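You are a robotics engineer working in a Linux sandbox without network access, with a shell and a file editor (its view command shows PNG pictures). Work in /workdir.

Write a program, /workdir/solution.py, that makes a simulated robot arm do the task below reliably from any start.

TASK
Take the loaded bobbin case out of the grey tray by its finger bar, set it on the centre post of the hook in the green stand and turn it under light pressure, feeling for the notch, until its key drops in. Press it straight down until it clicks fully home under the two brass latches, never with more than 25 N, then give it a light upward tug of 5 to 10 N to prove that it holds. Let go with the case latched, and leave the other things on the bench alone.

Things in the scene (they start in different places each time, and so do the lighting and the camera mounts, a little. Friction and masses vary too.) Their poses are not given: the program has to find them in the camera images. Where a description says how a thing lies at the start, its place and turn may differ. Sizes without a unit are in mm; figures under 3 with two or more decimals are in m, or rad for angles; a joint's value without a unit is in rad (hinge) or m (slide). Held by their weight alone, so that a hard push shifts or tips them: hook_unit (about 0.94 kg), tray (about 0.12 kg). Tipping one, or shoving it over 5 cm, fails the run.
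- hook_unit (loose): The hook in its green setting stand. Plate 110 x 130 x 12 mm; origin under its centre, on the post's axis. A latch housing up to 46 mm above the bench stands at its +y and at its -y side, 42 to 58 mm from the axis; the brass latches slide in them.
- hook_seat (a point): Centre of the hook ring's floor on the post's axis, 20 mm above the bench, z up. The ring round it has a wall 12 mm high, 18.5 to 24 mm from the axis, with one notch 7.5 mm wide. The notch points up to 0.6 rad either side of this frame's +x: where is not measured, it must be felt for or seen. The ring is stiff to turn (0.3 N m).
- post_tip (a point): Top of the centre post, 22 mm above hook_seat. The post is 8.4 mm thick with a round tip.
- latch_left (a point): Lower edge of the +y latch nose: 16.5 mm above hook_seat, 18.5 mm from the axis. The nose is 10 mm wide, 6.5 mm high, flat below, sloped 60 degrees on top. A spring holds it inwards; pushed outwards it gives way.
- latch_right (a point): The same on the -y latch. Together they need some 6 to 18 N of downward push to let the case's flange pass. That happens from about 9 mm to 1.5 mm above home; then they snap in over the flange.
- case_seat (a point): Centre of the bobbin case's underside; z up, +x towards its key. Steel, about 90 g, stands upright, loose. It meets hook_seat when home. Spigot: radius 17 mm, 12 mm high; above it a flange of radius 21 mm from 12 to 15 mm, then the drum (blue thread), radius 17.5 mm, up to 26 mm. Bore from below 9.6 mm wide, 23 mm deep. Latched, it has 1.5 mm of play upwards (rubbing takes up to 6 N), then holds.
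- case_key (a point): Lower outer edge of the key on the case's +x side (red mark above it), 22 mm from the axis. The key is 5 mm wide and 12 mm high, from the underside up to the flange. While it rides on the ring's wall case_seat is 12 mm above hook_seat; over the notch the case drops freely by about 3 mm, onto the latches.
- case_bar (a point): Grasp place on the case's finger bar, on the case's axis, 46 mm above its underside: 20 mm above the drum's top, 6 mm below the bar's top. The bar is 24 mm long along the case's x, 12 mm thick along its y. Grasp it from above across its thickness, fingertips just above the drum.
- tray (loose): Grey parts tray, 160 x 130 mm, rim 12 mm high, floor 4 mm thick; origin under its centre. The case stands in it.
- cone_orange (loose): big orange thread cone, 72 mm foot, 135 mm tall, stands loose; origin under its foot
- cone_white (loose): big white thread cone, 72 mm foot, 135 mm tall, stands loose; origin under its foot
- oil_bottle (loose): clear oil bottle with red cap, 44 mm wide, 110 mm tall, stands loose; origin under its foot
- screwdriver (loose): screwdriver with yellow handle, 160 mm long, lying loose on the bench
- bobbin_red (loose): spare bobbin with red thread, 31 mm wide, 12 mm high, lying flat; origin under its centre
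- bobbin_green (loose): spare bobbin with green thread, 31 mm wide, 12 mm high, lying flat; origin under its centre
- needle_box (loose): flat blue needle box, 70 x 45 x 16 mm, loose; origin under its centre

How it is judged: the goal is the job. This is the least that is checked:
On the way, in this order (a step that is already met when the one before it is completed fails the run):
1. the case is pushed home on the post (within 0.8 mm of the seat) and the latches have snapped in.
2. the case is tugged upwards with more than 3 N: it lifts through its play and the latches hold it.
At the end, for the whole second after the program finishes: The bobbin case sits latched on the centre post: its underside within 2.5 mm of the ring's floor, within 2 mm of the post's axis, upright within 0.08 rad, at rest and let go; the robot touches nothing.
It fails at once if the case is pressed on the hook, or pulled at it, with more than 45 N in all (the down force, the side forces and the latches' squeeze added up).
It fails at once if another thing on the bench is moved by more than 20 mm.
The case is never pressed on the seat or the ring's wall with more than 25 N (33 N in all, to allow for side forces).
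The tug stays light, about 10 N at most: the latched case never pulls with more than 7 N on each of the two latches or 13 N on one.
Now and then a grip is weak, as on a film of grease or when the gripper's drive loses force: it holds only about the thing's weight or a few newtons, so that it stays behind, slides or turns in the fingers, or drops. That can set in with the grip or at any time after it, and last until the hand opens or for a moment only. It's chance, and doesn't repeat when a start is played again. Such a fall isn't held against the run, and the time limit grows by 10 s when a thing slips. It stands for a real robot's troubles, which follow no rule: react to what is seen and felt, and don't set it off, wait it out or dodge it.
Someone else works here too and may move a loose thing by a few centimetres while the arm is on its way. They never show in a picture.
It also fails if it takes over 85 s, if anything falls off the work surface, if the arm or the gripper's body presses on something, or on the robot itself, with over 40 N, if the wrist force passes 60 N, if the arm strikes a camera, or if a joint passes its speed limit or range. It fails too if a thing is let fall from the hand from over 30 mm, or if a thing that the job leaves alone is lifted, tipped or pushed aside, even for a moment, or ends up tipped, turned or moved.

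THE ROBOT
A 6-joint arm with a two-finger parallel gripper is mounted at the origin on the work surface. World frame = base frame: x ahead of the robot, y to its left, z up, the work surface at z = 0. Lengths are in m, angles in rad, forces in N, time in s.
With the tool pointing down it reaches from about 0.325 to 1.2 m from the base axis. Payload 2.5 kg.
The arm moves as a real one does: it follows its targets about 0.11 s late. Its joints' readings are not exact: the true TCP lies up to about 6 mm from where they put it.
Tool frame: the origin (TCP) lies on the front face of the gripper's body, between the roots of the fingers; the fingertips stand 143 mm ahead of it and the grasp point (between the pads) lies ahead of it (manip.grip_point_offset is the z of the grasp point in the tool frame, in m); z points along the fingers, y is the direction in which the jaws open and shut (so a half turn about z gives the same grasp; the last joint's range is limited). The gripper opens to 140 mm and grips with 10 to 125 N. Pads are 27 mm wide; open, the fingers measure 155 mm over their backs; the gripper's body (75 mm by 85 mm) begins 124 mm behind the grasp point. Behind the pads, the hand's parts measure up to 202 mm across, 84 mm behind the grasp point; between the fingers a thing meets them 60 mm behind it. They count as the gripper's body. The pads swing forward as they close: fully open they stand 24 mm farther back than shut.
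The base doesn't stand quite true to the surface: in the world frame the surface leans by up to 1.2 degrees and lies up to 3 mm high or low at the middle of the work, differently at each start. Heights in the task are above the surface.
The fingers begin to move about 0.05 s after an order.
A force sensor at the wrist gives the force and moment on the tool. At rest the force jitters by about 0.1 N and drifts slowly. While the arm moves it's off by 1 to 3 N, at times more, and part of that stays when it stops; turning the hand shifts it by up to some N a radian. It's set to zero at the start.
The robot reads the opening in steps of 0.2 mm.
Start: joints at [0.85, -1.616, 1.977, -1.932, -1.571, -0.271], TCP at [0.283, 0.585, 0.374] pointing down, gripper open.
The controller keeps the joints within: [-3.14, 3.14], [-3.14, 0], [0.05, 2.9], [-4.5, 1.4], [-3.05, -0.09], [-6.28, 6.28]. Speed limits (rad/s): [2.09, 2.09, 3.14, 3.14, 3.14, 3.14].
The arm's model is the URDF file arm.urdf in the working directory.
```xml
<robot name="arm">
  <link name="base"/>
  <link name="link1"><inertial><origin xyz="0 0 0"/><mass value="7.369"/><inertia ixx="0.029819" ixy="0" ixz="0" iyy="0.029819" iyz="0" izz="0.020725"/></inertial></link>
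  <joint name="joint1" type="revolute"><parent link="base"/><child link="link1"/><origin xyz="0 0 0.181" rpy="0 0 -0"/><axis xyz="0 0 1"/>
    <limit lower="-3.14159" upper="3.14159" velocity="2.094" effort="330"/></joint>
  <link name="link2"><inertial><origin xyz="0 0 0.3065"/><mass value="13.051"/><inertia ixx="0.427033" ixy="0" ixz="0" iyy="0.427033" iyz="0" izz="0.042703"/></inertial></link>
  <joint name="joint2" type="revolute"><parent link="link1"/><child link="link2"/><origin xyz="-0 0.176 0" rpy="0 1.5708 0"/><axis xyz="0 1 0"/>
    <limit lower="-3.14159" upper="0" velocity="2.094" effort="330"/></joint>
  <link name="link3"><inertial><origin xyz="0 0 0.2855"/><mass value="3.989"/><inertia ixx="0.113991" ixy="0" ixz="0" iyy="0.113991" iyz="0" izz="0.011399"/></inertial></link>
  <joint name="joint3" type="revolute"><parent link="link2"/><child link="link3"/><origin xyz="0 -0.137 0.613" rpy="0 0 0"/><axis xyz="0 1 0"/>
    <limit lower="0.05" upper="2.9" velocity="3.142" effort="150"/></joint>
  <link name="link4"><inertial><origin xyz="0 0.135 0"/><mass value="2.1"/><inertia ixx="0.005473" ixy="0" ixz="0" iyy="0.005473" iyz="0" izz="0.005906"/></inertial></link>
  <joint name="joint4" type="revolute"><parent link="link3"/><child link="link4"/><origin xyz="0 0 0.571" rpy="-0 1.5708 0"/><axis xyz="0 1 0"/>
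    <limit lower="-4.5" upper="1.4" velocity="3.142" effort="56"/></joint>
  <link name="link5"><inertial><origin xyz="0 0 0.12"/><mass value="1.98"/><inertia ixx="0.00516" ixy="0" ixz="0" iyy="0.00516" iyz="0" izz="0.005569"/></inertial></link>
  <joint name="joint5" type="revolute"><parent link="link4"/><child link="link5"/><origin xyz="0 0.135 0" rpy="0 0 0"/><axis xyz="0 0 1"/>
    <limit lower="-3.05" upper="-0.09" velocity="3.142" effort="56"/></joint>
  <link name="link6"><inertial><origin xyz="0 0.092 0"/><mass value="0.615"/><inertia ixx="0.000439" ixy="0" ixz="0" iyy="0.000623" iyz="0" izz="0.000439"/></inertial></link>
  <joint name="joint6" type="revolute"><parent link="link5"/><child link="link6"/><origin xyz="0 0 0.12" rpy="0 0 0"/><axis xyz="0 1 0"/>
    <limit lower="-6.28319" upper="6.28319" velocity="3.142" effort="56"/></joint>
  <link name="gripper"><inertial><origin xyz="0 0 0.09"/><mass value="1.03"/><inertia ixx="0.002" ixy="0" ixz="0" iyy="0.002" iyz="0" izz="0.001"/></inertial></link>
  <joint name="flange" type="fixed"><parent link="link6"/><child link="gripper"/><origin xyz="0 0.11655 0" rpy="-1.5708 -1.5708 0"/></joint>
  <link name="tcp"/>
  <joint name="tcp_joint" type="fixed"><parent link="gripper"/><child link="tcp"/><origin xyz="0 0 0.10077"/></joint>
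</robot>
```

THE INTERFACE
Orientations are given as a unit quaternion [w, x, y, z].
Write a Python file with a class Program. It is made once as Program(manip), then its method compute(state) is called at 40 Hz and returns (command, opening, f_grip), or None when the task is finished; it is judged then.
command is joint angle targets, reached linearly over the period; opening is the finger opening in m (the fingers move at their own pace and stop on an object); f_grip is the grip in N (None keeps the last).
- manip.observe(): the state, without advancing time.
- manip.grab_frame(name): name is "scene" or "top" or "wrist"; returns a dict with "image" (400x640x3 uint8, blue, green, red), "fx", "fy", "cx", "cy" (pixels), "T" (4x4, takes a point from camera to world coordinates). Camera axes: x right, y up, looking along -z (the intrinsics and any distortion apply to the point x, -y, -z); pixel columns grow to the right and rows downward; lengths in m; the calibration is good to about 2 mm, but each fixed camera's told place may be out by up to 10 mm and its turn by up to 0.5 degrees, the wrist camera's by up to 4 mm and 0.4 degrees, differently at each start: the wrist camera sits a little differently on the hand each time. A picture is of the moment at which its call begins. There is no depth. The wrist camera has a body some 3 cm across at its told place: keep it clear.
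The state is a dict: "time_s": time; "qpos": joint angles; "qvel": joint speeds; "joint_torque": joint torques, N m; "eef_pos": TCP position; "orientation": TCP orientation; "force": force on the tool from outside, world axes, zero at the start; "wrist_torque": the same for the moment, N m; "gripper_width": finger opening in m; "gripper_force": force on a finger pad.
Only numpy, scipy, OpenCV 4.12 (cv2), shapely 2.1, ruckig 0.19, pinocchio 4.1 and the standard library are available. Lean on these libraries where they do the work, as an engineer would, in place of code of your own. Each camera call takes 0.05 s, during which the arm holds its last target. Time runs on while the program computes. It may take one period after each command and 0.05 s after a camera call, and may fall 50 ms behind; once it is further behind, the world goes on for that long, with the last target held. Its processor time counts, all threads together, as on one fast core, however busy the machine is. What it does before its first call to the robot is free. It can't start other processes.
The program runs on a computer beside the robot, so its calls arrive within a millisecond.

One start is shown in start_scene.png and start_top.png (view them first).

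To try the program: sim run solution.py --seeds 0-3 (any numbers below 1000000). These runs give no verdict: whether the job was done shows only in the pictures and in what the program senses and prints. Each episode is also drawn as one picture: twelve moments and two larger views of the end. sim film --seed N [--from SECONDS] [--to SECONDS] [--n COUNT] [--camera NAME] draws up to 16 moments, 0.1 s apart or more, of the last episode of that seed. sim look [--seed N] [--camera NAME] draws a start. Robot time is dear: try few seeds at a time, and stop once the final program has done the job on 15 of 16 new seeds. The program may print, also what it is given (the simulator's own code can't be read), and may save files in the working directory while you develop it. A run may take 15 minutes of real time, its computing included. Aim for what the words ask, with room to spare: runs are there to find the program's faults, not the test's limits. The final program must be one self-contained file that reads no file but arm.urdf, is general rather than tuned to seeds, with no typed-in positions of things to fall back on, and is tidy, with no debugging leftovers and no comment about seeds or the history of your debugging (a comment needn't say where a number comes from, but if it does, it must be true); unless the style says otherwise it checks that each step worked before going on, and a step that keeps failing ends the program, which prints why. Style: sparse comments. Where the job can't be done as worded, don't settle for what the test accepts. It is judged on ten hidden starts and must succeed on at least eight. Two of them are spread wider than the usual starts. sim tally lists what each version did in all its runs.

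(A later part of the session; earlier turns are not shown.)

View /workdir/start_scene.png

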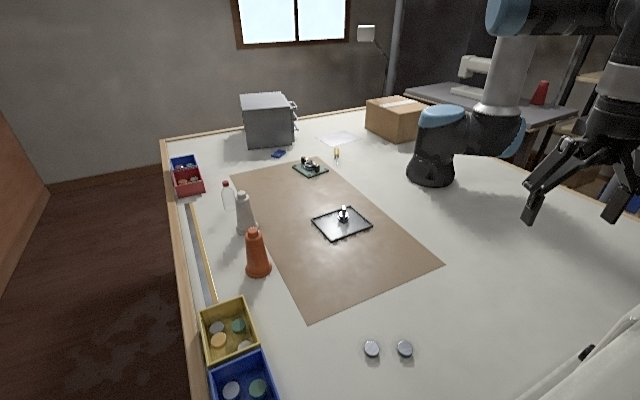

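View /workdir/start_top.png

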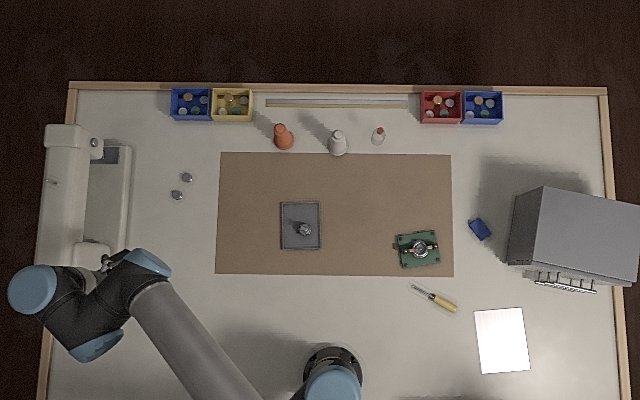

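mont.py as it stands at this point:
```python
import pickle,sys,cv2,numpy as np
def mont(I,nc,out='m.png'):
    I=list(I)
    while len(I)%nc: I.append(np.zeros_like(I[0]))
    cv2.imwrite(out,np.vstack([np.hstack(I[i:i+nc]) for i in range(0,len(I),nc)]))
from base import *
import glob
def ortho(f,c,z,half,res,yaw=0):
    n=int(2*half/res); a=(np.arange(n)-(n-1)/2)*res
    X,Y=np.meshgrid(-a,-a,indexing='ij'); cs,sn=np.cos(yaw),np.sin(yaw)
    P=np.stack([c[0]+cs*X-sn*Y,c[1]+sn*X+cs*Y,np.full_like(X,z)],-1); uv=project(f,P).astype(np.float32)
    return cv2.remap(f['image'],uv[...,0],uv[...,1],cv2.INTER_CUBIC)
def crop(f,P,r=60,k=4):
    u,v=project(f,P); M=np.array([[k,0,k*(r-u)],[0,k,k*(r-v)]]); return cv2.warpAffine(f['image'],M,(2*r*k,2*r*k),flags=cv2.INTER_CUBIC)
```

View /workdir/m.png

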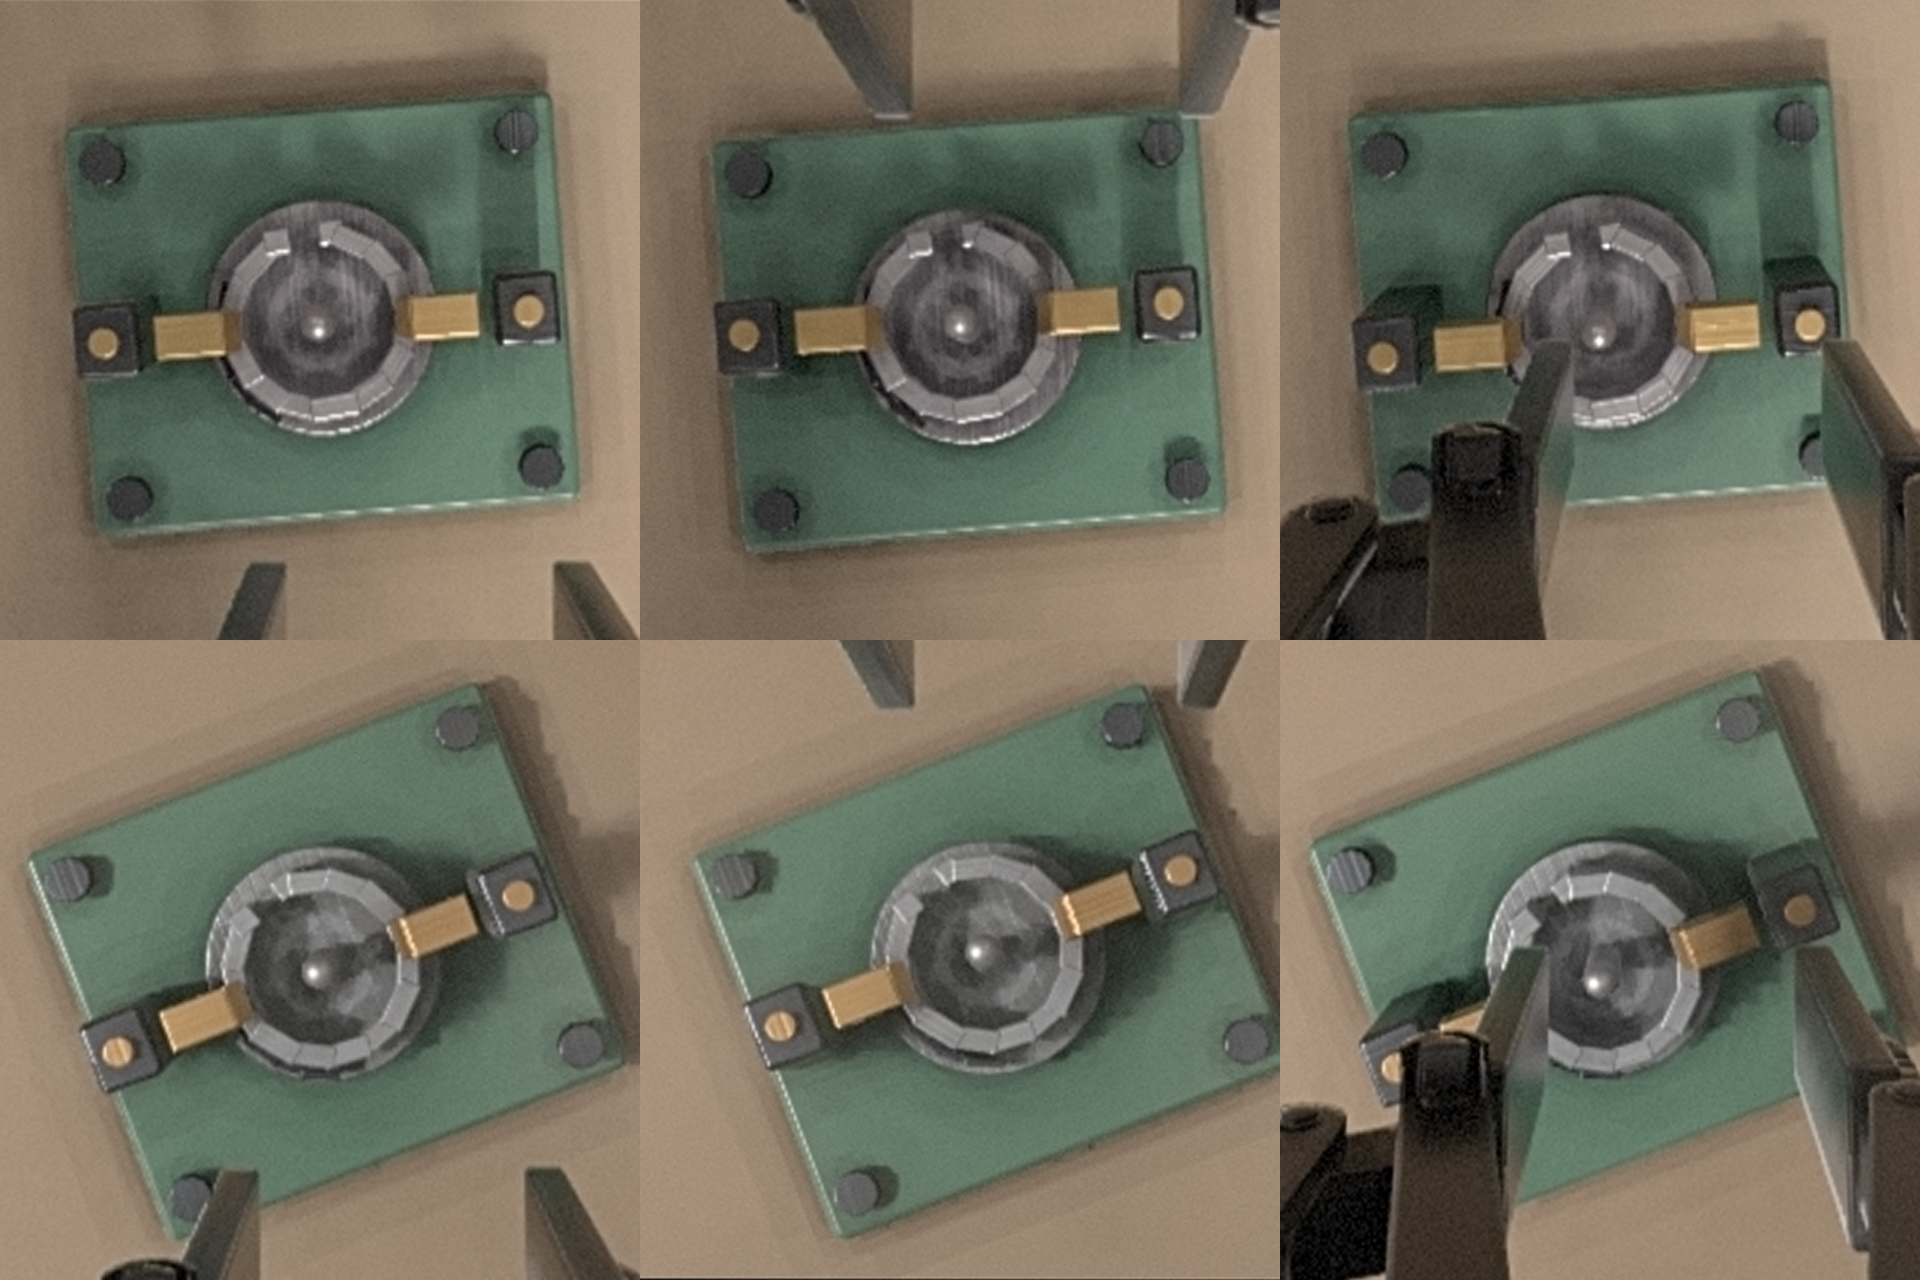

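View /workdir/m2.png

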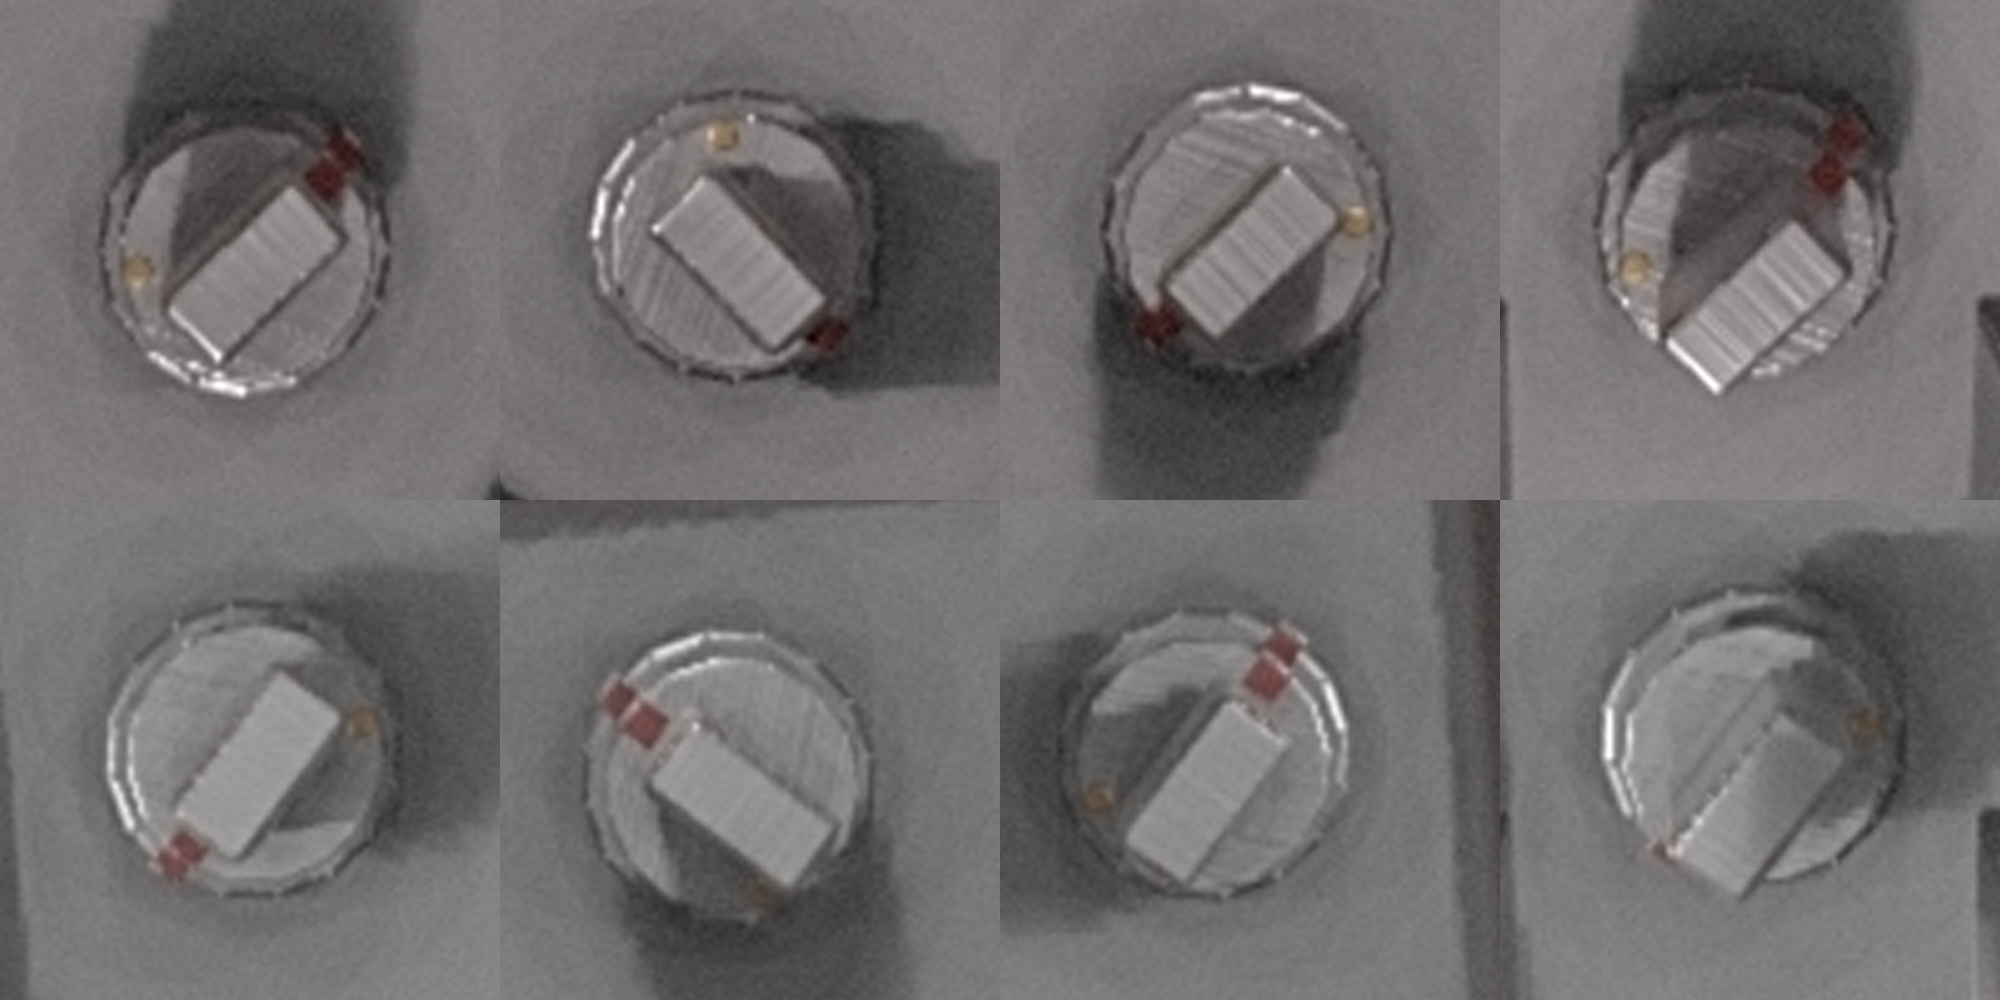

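```bash
cd /workdir; cat > vis.py <<'E'
import cv2
import numpy as np
from scipy.ndimage import map_coordinates
from scipy.optimize import least_squares, minimize
from scipy.spatial.transform import Rotation

MM = 1e-3
cv2.setNumThreads(1)

def pose(xyz, yaw=0.0, lean=(0.0, 0.0)):
    T = np.eye(4)
    T[:3, :3] = (Rotation.from_rotvec([*lean, 0]) * Rotation.from_rotvec([0, 0, yaw])).as_matrix()
    T[:3, 3] = xyz
    return T

def apply(T, points):
    return points @ T[:3, :3].T + T[:3, 3]

def heading(yaw):
    return np.array([np.cos(yaw), np.sin(yaw), 0.0])

def wrap(a):
    return (a + np.pi) % (2 * np.pi) - np.pi

class View:
    def __init__(self, frame, T):
        self.image = frame["image"].astype(np.float32)
        self.focal = np.array([frame["fx"], -frame["fy"]])
        self.centre = np.array([frame["cx"], frame["cy"]])
        self.T = T

    def project(self, points, T=None):
        T = self.T if T is None else T
        p = (points - T[:3, 3]) @ T[:3, :3]
        return self.centre + self.focal * p[..., :2] / -p[..., 2:]

    def plan(self, centre, half, res):
        """Plan view of the level plane through centre; rows run along x, columns along y."""
        nx, ny = np.round(np.broadcast_to(half, 2) / res).astype(int)
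        x, y = np.meshgrid(np.arange(-nx, nx + 1) * res, np.arange(-ny, ny + 1) * res, indexing="ij")
        grid = np.stack([x, y, 0 * x], -1) + centre
        uv = self.project(grid).astype(np.float32)
        return cv2.remap(self.image, uv, None, cv2.INTER_LINEAR, borderMode=cv2.BORDER_REPLICATE), grid

def green(im):
    return (im[..., 1] - np.maximum(im[..., 0], im[..., 2])) / (im.mean(-1) + 15)

def brass(im):
    return (np.minimum(im[..., 1], im[..., 2]) - im[..., 0]) / (im.mean(-1) + 15)

def red(im):
    return (im[..., 2] + im[..., 0] - 2 * im[..., 1]) / (im.mean(-1) + 15)

def grey(im):
    return -np.ptp(im, axis=-1) / (im.mean(-1) + 15)

def match_shape(feature, grid, shape, reach, yaws):
    res = grid[1, 0, 0] - grid[0, 0, 0]
    n = int(reach / res)
    x, y = np.mgrid[-n:n + 1, -n:n + 1] * res
    best = (-np.inf, None, None)
    for yaw in yaws:
        c, s = np.cos(yaw), np.sin(yaw)
        score = cv2.filter2D(feature, -1, shape(c * x + s * y, c * y - s * x).astype(np.float32), borderType=cv2.BORDER_REPLICATE)
        at = np.unravel_index(score.argmax(), score.shape)
        if score[at] > best[0]:
            best = (score[at], grid[at], yaw)
    return best

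def contrast(inside, outside):
    return inside / inside.sum() - outside / outside.sum()

def plate_shape(x, y):
    edge = np.maximum(abs(x) - 55 * MM, abs(y) - 65 * MM)
    hub = np.hypot(x, y) < 28 * MM
    return contrast((edge < 0) & ~hub & (abs(y * 0 + x) > 8 * MM), ((edge > 0) & (edge < 12 * MM)) | hub)

def find_plate(view, centre, half, res):
    im, grid = view.plan(centre, half, res)
    return match_shape(np.clip(green(im) / 0.15, 0, 1), grid, plate_shape, 0.1, np.arange(-1.55, 1.56, 0.07))

def find_spot(view, point, radius, feature, search):
    res = 0.3 * MM
    n = int((radius + 2.5 * MM) / res)
    r = np.hypot(*np.mgrid[-n:n + 1, -n:n + 1]) * res
    disc = np.clip((radius - r) / MM + 0.5, 0, 1).astype(np.float32)
    im, grid = view.plan(point, search + n * res, res)
    score = cv2.matchTemplate(feature(im), disc, cv2.TM_CCOEFF_NORMED)
    i, j = np.unravel_index(score.argmax(), score.shape)
    if score[i, j] < 0.7 or min(i, j) == 0 or max(i, j) == len(score) - 1:
        return None
    shift = [(a - c) / (2 * (a - 2 * b + c)) for a, b, c in (score[i - 1:i + 2, j], score[i, j - 1:j + 2])]
    return view.project(grid[i + n, j + n] + res * np.array([*shift, 0]))

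SCREWS = np.array([[x, y, 14] for x in (-45, 45) for y in (-55, 55)] + [[0, -50, 47], [0, 50, 47]]) * MM
def find_screws(view, T, search):
    out=[]
    for k,p in enumerate(SCREWS):
        uv = find_spot(view, apply(T,p), *((5.5*MM, lambda im:-green(im)) if k<4 else (3.5*MM, brass)), search)
        if uv is not None: out.append((k,uv))
    return out
E
cat > t1.py <<'E'
from vis import *
import pickle,glob,time
np.set_printoptions(precision=2,suppress=True,linewidth=150)
L=[pickle.load(open(p,'rb')) for p in sorted(glob.glob('d/p2_*'))]
def mount(d):
    T=np.eye(4);T[:3,:3]=Rotation.from_rotvec(d[3:]).as_matrix();T[:3,3]=d[:3];return T
for F in L:
    t=time.process_time();print(find_plate(View(F[0],F[0]['T']),[.6,0,.012],(.4,.6),.004),time.process_time()-t)
for F in L[1:]:
    obs=[]
    for f in F[2:7]:
        v=View(f,f['T']); t=time.process_time(); sc,c,yaw=find_plate(v,[*f['x'][:2],.012],.15,.002)
        o=find_screws(v,pose([*c[:2],0],yaw),.008); print(sc,c*1e3,yaw,len(o),time.process_time()-t); obs+=[(v,k,uv) for k,uv in o]
    for free in (0,1):
      def res(p):
        S=SCREWS.copy()
        if free:
            S[:4,0]*=1+p[12];S[:4,1]*=1+p[13];S[:4,2]+=p[14];S[4:,1]*=1+p[15]
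        T=pose(p[:3],p[3],p[4:6]);M=mount(p[6:12])
        return np.r_[np.concatenate([v.project(apply(T,S[k]),v.T@M)-uv for v,k,uv in obs]),p[6:9]/.0025*.2,p[9:12]/.004*.2,p[12:]*.01]
      r=least_squares(res,np.r_[c[:2],0,yaw,np.zeros(12)],x_scale=1e-3,loss='soft_l1',f_scale=.3)
      print(r.x*1e3,np.sqrt(np.mean(r.fun[:-10]**2)),abs(r.fun).max())
E
python3 t1.py
```

```text
(np.float32(0.5014729), array([ 0.58, -0.26,  0.01]), np.float64(-0.359999999999999)) 0.4018338189999997
(np.float32(0.6371038), array([0.53, 0.14, 0.01]), np.float64(0.060000000000001386)) 0.3718544859999997
(np.float32(0.66375256), array([0.42, 0.12, 0.01]), np.float64(0.34000000000000163)) 0.4133520920000002
0.7823139 [516.18 176.8   12.  ] 0.060000000000001386 6 0.25212914899999994
0.77586126 [516.18 176.8   12.  ] 0.060000000000001386 6 0.25176275400000003
0.7476507 [516.18 176.8   12.  ] 0.060000000000001386 6 0.2481678519999999
0.79984397 [516.18 174.8   12.  ] 0.060000000000001386 6 0.24876970099999962
0.6472747 [518.18 176.8   12.  ] 0.060000000000001386 4 0.24073682199999968
[516.92 175.92  -1.85  76.29   6.53 -10.73  -0.49  -1.13  -0.24   3.74  -2.36  -1.79   0.     0.     0.     0.  ] 0.47893867291768716 1.9765691865045198
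[516.93 175.49  -0.81  76.78  -0.11 -11.77  -0.56  -0.84  -0.18   1.67  -2.97  -1.45 -22.31 -17.33   4.65   1.46] 0.1715434986084564 0.47984662531280264
0.7623354 [430.14 103.11  12.  ] 0.34000000000000163 6 0.26284953700000013
0.75128573 [430.14 105.11  12.  ] 0.34000000000000163 5 0.25005393
0.7484865 [428.14  99.11  12.  ] 0.34000000000000163 6 0.24691638699999974
0.7718894 [434.14  97.11  12.  ] 0.34000000000000163 6 0.24876350400000025
0.62600493 [430.14 103.11  12.  ] 0.34000000000000163 4 0.23178418200000017
[432.1  101.15  -0.59 370.74   3.01  18.2    2.61   1.25   0.27   1.8   -1.19  -1.28   0.     0.     0.     0.  ] 0.5879885036329809 2.1057941752011686
[432.11 100.89   1.43 375.74   1.21  17.29   2.96   0.91   0.2    1.79  -0.94   4.49 -17.43 -16.27   2.26   4.54] 0.25154254311555646 0.7421713243477086
```

```bash
cd /workdir; sed -i 's/for x in (-45, 45) for y in (-55, 55)/for x in (-44, 44) for y in (-54, 54)/; s/\[x, y, 14\]/[x, y, 16]/' vis.py; cat >> vis.py <<'E'

def circle(radius, z, n):
    a = np.linspace(0, 2 * np.pi, n, endpoint=False)
    return np.c_[radius * np.cos(a), radius * np.sin(a), np.full(n, z), -np.sin(a), np.cos(a), np.zeros(n)]

CASE_EDGES = np.vstack([circle(21, 15, 48), circle(17.5, 26, 48),
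                        [[x, y, 52, 1, 0, 0] for x in np.linspace(-10, 10, 14) for y in (-6, 6)],
                        [[x, y, 52, 0, 1, 0] for x in (-12, 12) for y in np.linspace(-4, 4, 7)]]) * MM
CASE_MARK = np.array([[x, y, z] for x, z in ((14.5, 26.5), (16.5, 26.5), (19, 15.5), (21, 15.5)) for y in (-1.3, 1.3)]) * MM

def edge_field(im, blur):
    g = np.log(cv2.GaussianBlur(im.mean(-1), (0, 0), 0.6) + 20)
    gx, gy = cv2.Sobel(g, -1, 1, 0) / 8, cv2.Sobel(g, -1, 0, 1) / 8
    norm = gx * gx + gy * gy + 0.03 ** 2
    return [cv2.GaussianBlur(c / norm, (0, 0), blur) for c in (gx * gx - gy * gy, 2 * gx * gy)]

def sample(field, uv):
    return map_coordinates(field, [uv[..., 1], uv[..., 0]], order=1)

class CaseScore:
    def __init__(self, view):
        self.view = view
        self.edges = edge_field(view.image, 0.8)
        im = cv2.GaussianBlur(view.image, (0, 0), 0.9)
        self.red = np.clip(red(im) / 0.3, 0, 1)

    def parts(self, T):
        place = lambda p: self.view.project(p @ np.swapaxes(T[..., :3, :3], -1, -2) + T[..., None, :3, 3])
        uv = place(CASE_EDGES[:, :3])
        t = place(CASE_EDGES[:, :3] + CASE_EDGES[:, 3:]) - uv
        a = 2 * np.arctan2(t[..., 1], t[..., 0])
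        edge = -(sample(self.edges[0], uv) * np.cos(a) + sample(self.edges[1], uv) * np.sin(a))
        return edge.mean(-1), sample(self.red, place(CASE_MARK)).mean(-1)

    def __call__(self, T):
        edge, mark = self.parts(T)
        return edge + 0.2 * mark

def climb(score, steps):
    n = len(steps)
    r = minimize(lambda p: -score(p * steps), np.zeros(n), method="Nelder-Mead",
                 options=dict(initial_simplex=np.vstack([np.zeros(n), np.eye(n)]), xatol=0.03, fatol=1e-3))
    return r.x * steps

def find_case(view, centre, half):
    total = 0
    for radius, z in ((21, 15), (17.5, 26)):
        im, grid = view.plan(centre + [0, 0, z * MM], half, MM)
        x, y = np.mgrid[-24:25, -24:25]
        ring = np.exp(-0.5 * ((np.hypot(x, y) - radius) / 0.8) ** 2)
        a = 2 * np.arctan2(x, y)
        for field, k in zip(edge_field(im, 0.5), (np.cos(a), np.sin(a))):
            total = total + cv2.filter2D(field, -1, ring * k / ring.sum())
    score = CaseScore(view)
    turns = np.array([pose([0, 0, 0], a) for a in np.arange(0, 2 * np.pi, 0.08)])
    best = (-np.inf, None)
    for _ in range(4):
        i, j = np.unravel_index(total.argmax(), total.shape)
        total[max(i - 4, 0):i + 5, max(j - 4, 0):j + 5] = -1
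        turns[:, :3, 3] = [*grid[i, j, :2], centre[2]]
        T = turns[score(turns).argmax()]
        shifted = lambda p: T @ pose([p[0], p[1], 0], p[2])
        T = shifted(climb(lambda p: score(shifted(p)), np.array([MM, MM, 0.05])))
        best = max(best, (score(T), T), key=lambda b: b[0])
    return best[1], score
E
cat > t2.py <<'E'
from vis import *
import mont,pickle,glob,time
np.set_printoptions(precision=2,suppress=True,linewidth=150)
def draw(v,T,r=50,k=4):
    u,w=v.project(apply(T,np.array([0,0,.03]))); M=np.array([[k,0,k*(r-u)],[0,k,k*(r-w)]]); im=cv2.warpAffine(v.image,M,(2*r*k,2*r*k),flags=cv2.INTER_CUBIC).clip(0,255).astype(np.uint8)
    for P,c in ((CASE_EDGES[:,:3],(0,255,0)),(CASE_MARK,(255,255,0))):
        for p in v.project(apply(T,P)): cv2.circle(im,tuple(int(round(a)) for a in M@[*p,1]),1,c,-1)
    return im
if __name__=='__main__':
  L=[pickle.load(open(p,'rb')) for p in sorted(glob.glob('d/p2_*'))]
  I=[]
  for F in L:
    for f in F[7:]:
        v=View(f,f['T']);t=time.process_time();T,s=find_case(v,np.array([*F[-1]['x'][:2],.004]),.1)
        print(T[:3,3]*1e3,np.arctan2(T[1,0],T[0,0]),s.parts(T),time.process_time()-t); I.append(draw(v,T))
  mont.mont(I,5)
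E
python3 t2.py
```

View /workdir/m.png

```bash
cd /workdir; rm pics/look*; for s in $(seq 10 33); do sim look --seed $s --camera top; done | tail -1; python3 -c "
from mont import *
import re
P=sorted(glob.glob('pics/look_*'),key=lambda p:int(re.findall(r'\d+',p)[0]))
mont([cv2.imread(p)[70:330,150:530] for p in P],5,'m2.png')"
```

View /workdir/m2.png

```text
[561.09 241.09   4.  ] 3.0105586167803478 (np.float64(0.4717253192469315), np.float32(0.13242188)) 0.3932114269999998
[561.14 241.86   4.  ] -0.13160409114339763 (np.float64(0.4725163817485143), np.float32(0.040889498)) 0.3088334869999998
[565.06 240.23   4.  ] 3.0311857476168695 (np.float64(0.492539431863296), np.float32(0.45560002)) 0.3157653739999997
[566.27 243.52   4.  ] 3.0128270520244094 (np.float64(0.4951861091924124), np.float32(0.7982951)) 0.25866849599999986
[560.37 241.78   4.  ] -0.07977356121385587 (np.float64(0.49389925711989113), np.float32(0.05835877)) 0.23013677199999982
[ 450.66 -260.42    4.  ] -0.7606709277138447 (np.float64(0.41340409159060587), np.float32(0.95682555)) 0.3500091569999997
[ 451.74 -260.13    4.  ] -0.809603656654594 (np.float64(0.4705287664511169), np.float32(0.96467805)) 0.2713079810000001
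[ 450.42 -260.79    4.  ] -0.7670710976328852 (np.float64(0.4664161681364694), np.float32(0.7899281)) 0.26471634099999974
[ 449.72 -261.72    4.  ] -0.750608888296655 (np.float64(0.4607739786533782), np.float32(0.8824562)) 0.2903763399999999
[ 451.48 -260.93    4.  ] -0.7677117029710774 (np.float64(0.38931025151202286), np.float32(0.9811876)) 0.3064324970000003
[ 580.3  -201.34    4.  ] 2.5203204039571894 (np.float64(0.44070027109329957), np.float32(0.5462115)) 0.3306398039999996
[ 580.7  -200.96    4.  ] 2.5370260609113835 (np.float64(0.45358550962537164), np.float32(0.7033714)) 0.3232493820000002
[ 579.62 -205.39    4.  ] 2.5435138831189894 (np.float64(0.43650835707770974), np.float32(0.74254805)) 0.3181525980000002
[ 584.1  -207.32    4.  ] 2.5159849289076295 (np.float64(0.44383471462503876), np.float32(0.80277956)) 0.2875895580000005
[ 580.51 -201.26    4.  ] 2.5027767811550237 (np.float64(0.4567962694194065), np.float32(0.15512116)) 0.2862156569999996
```

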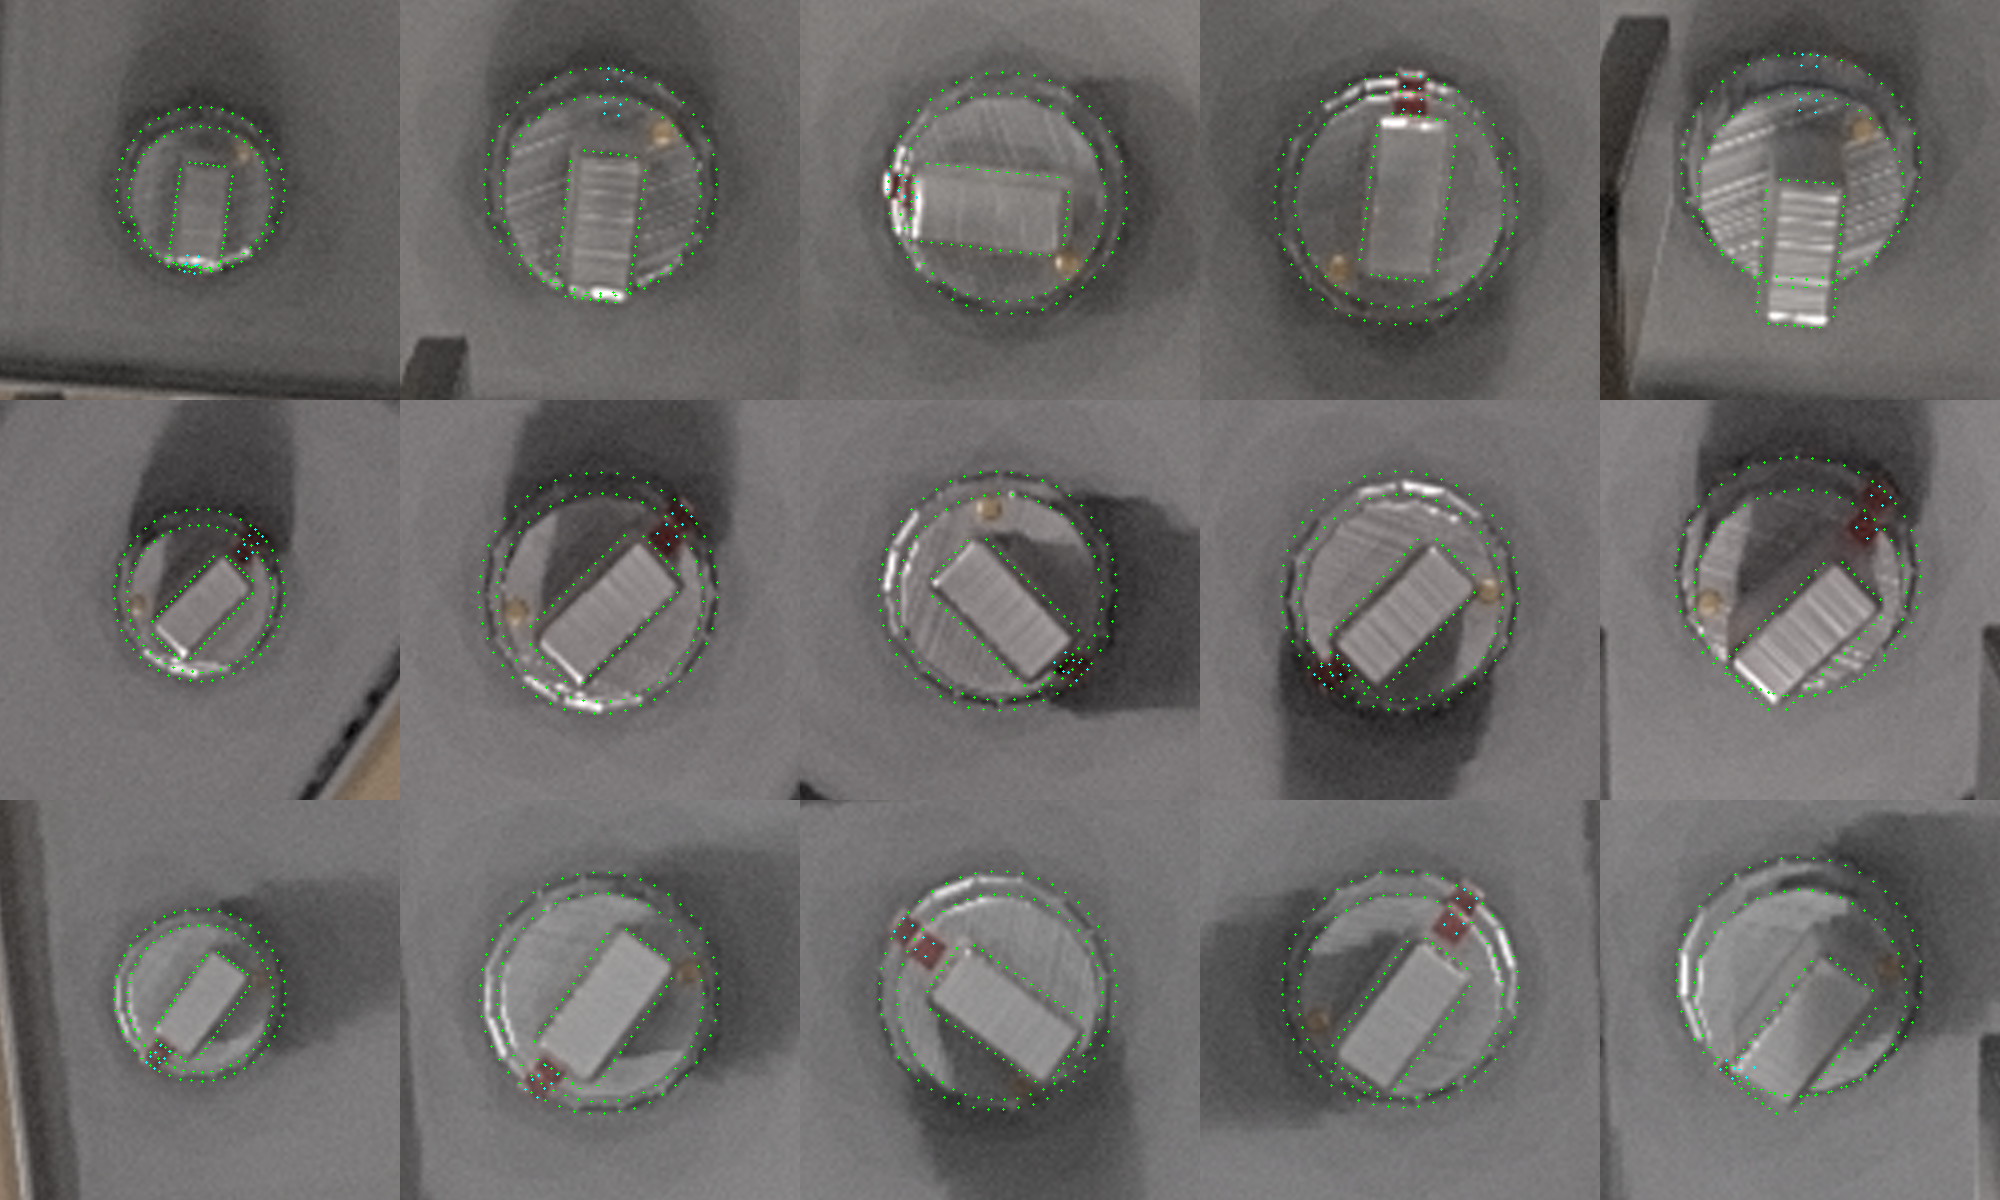

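```text
picture: /workdir/pics/look_31.png
```

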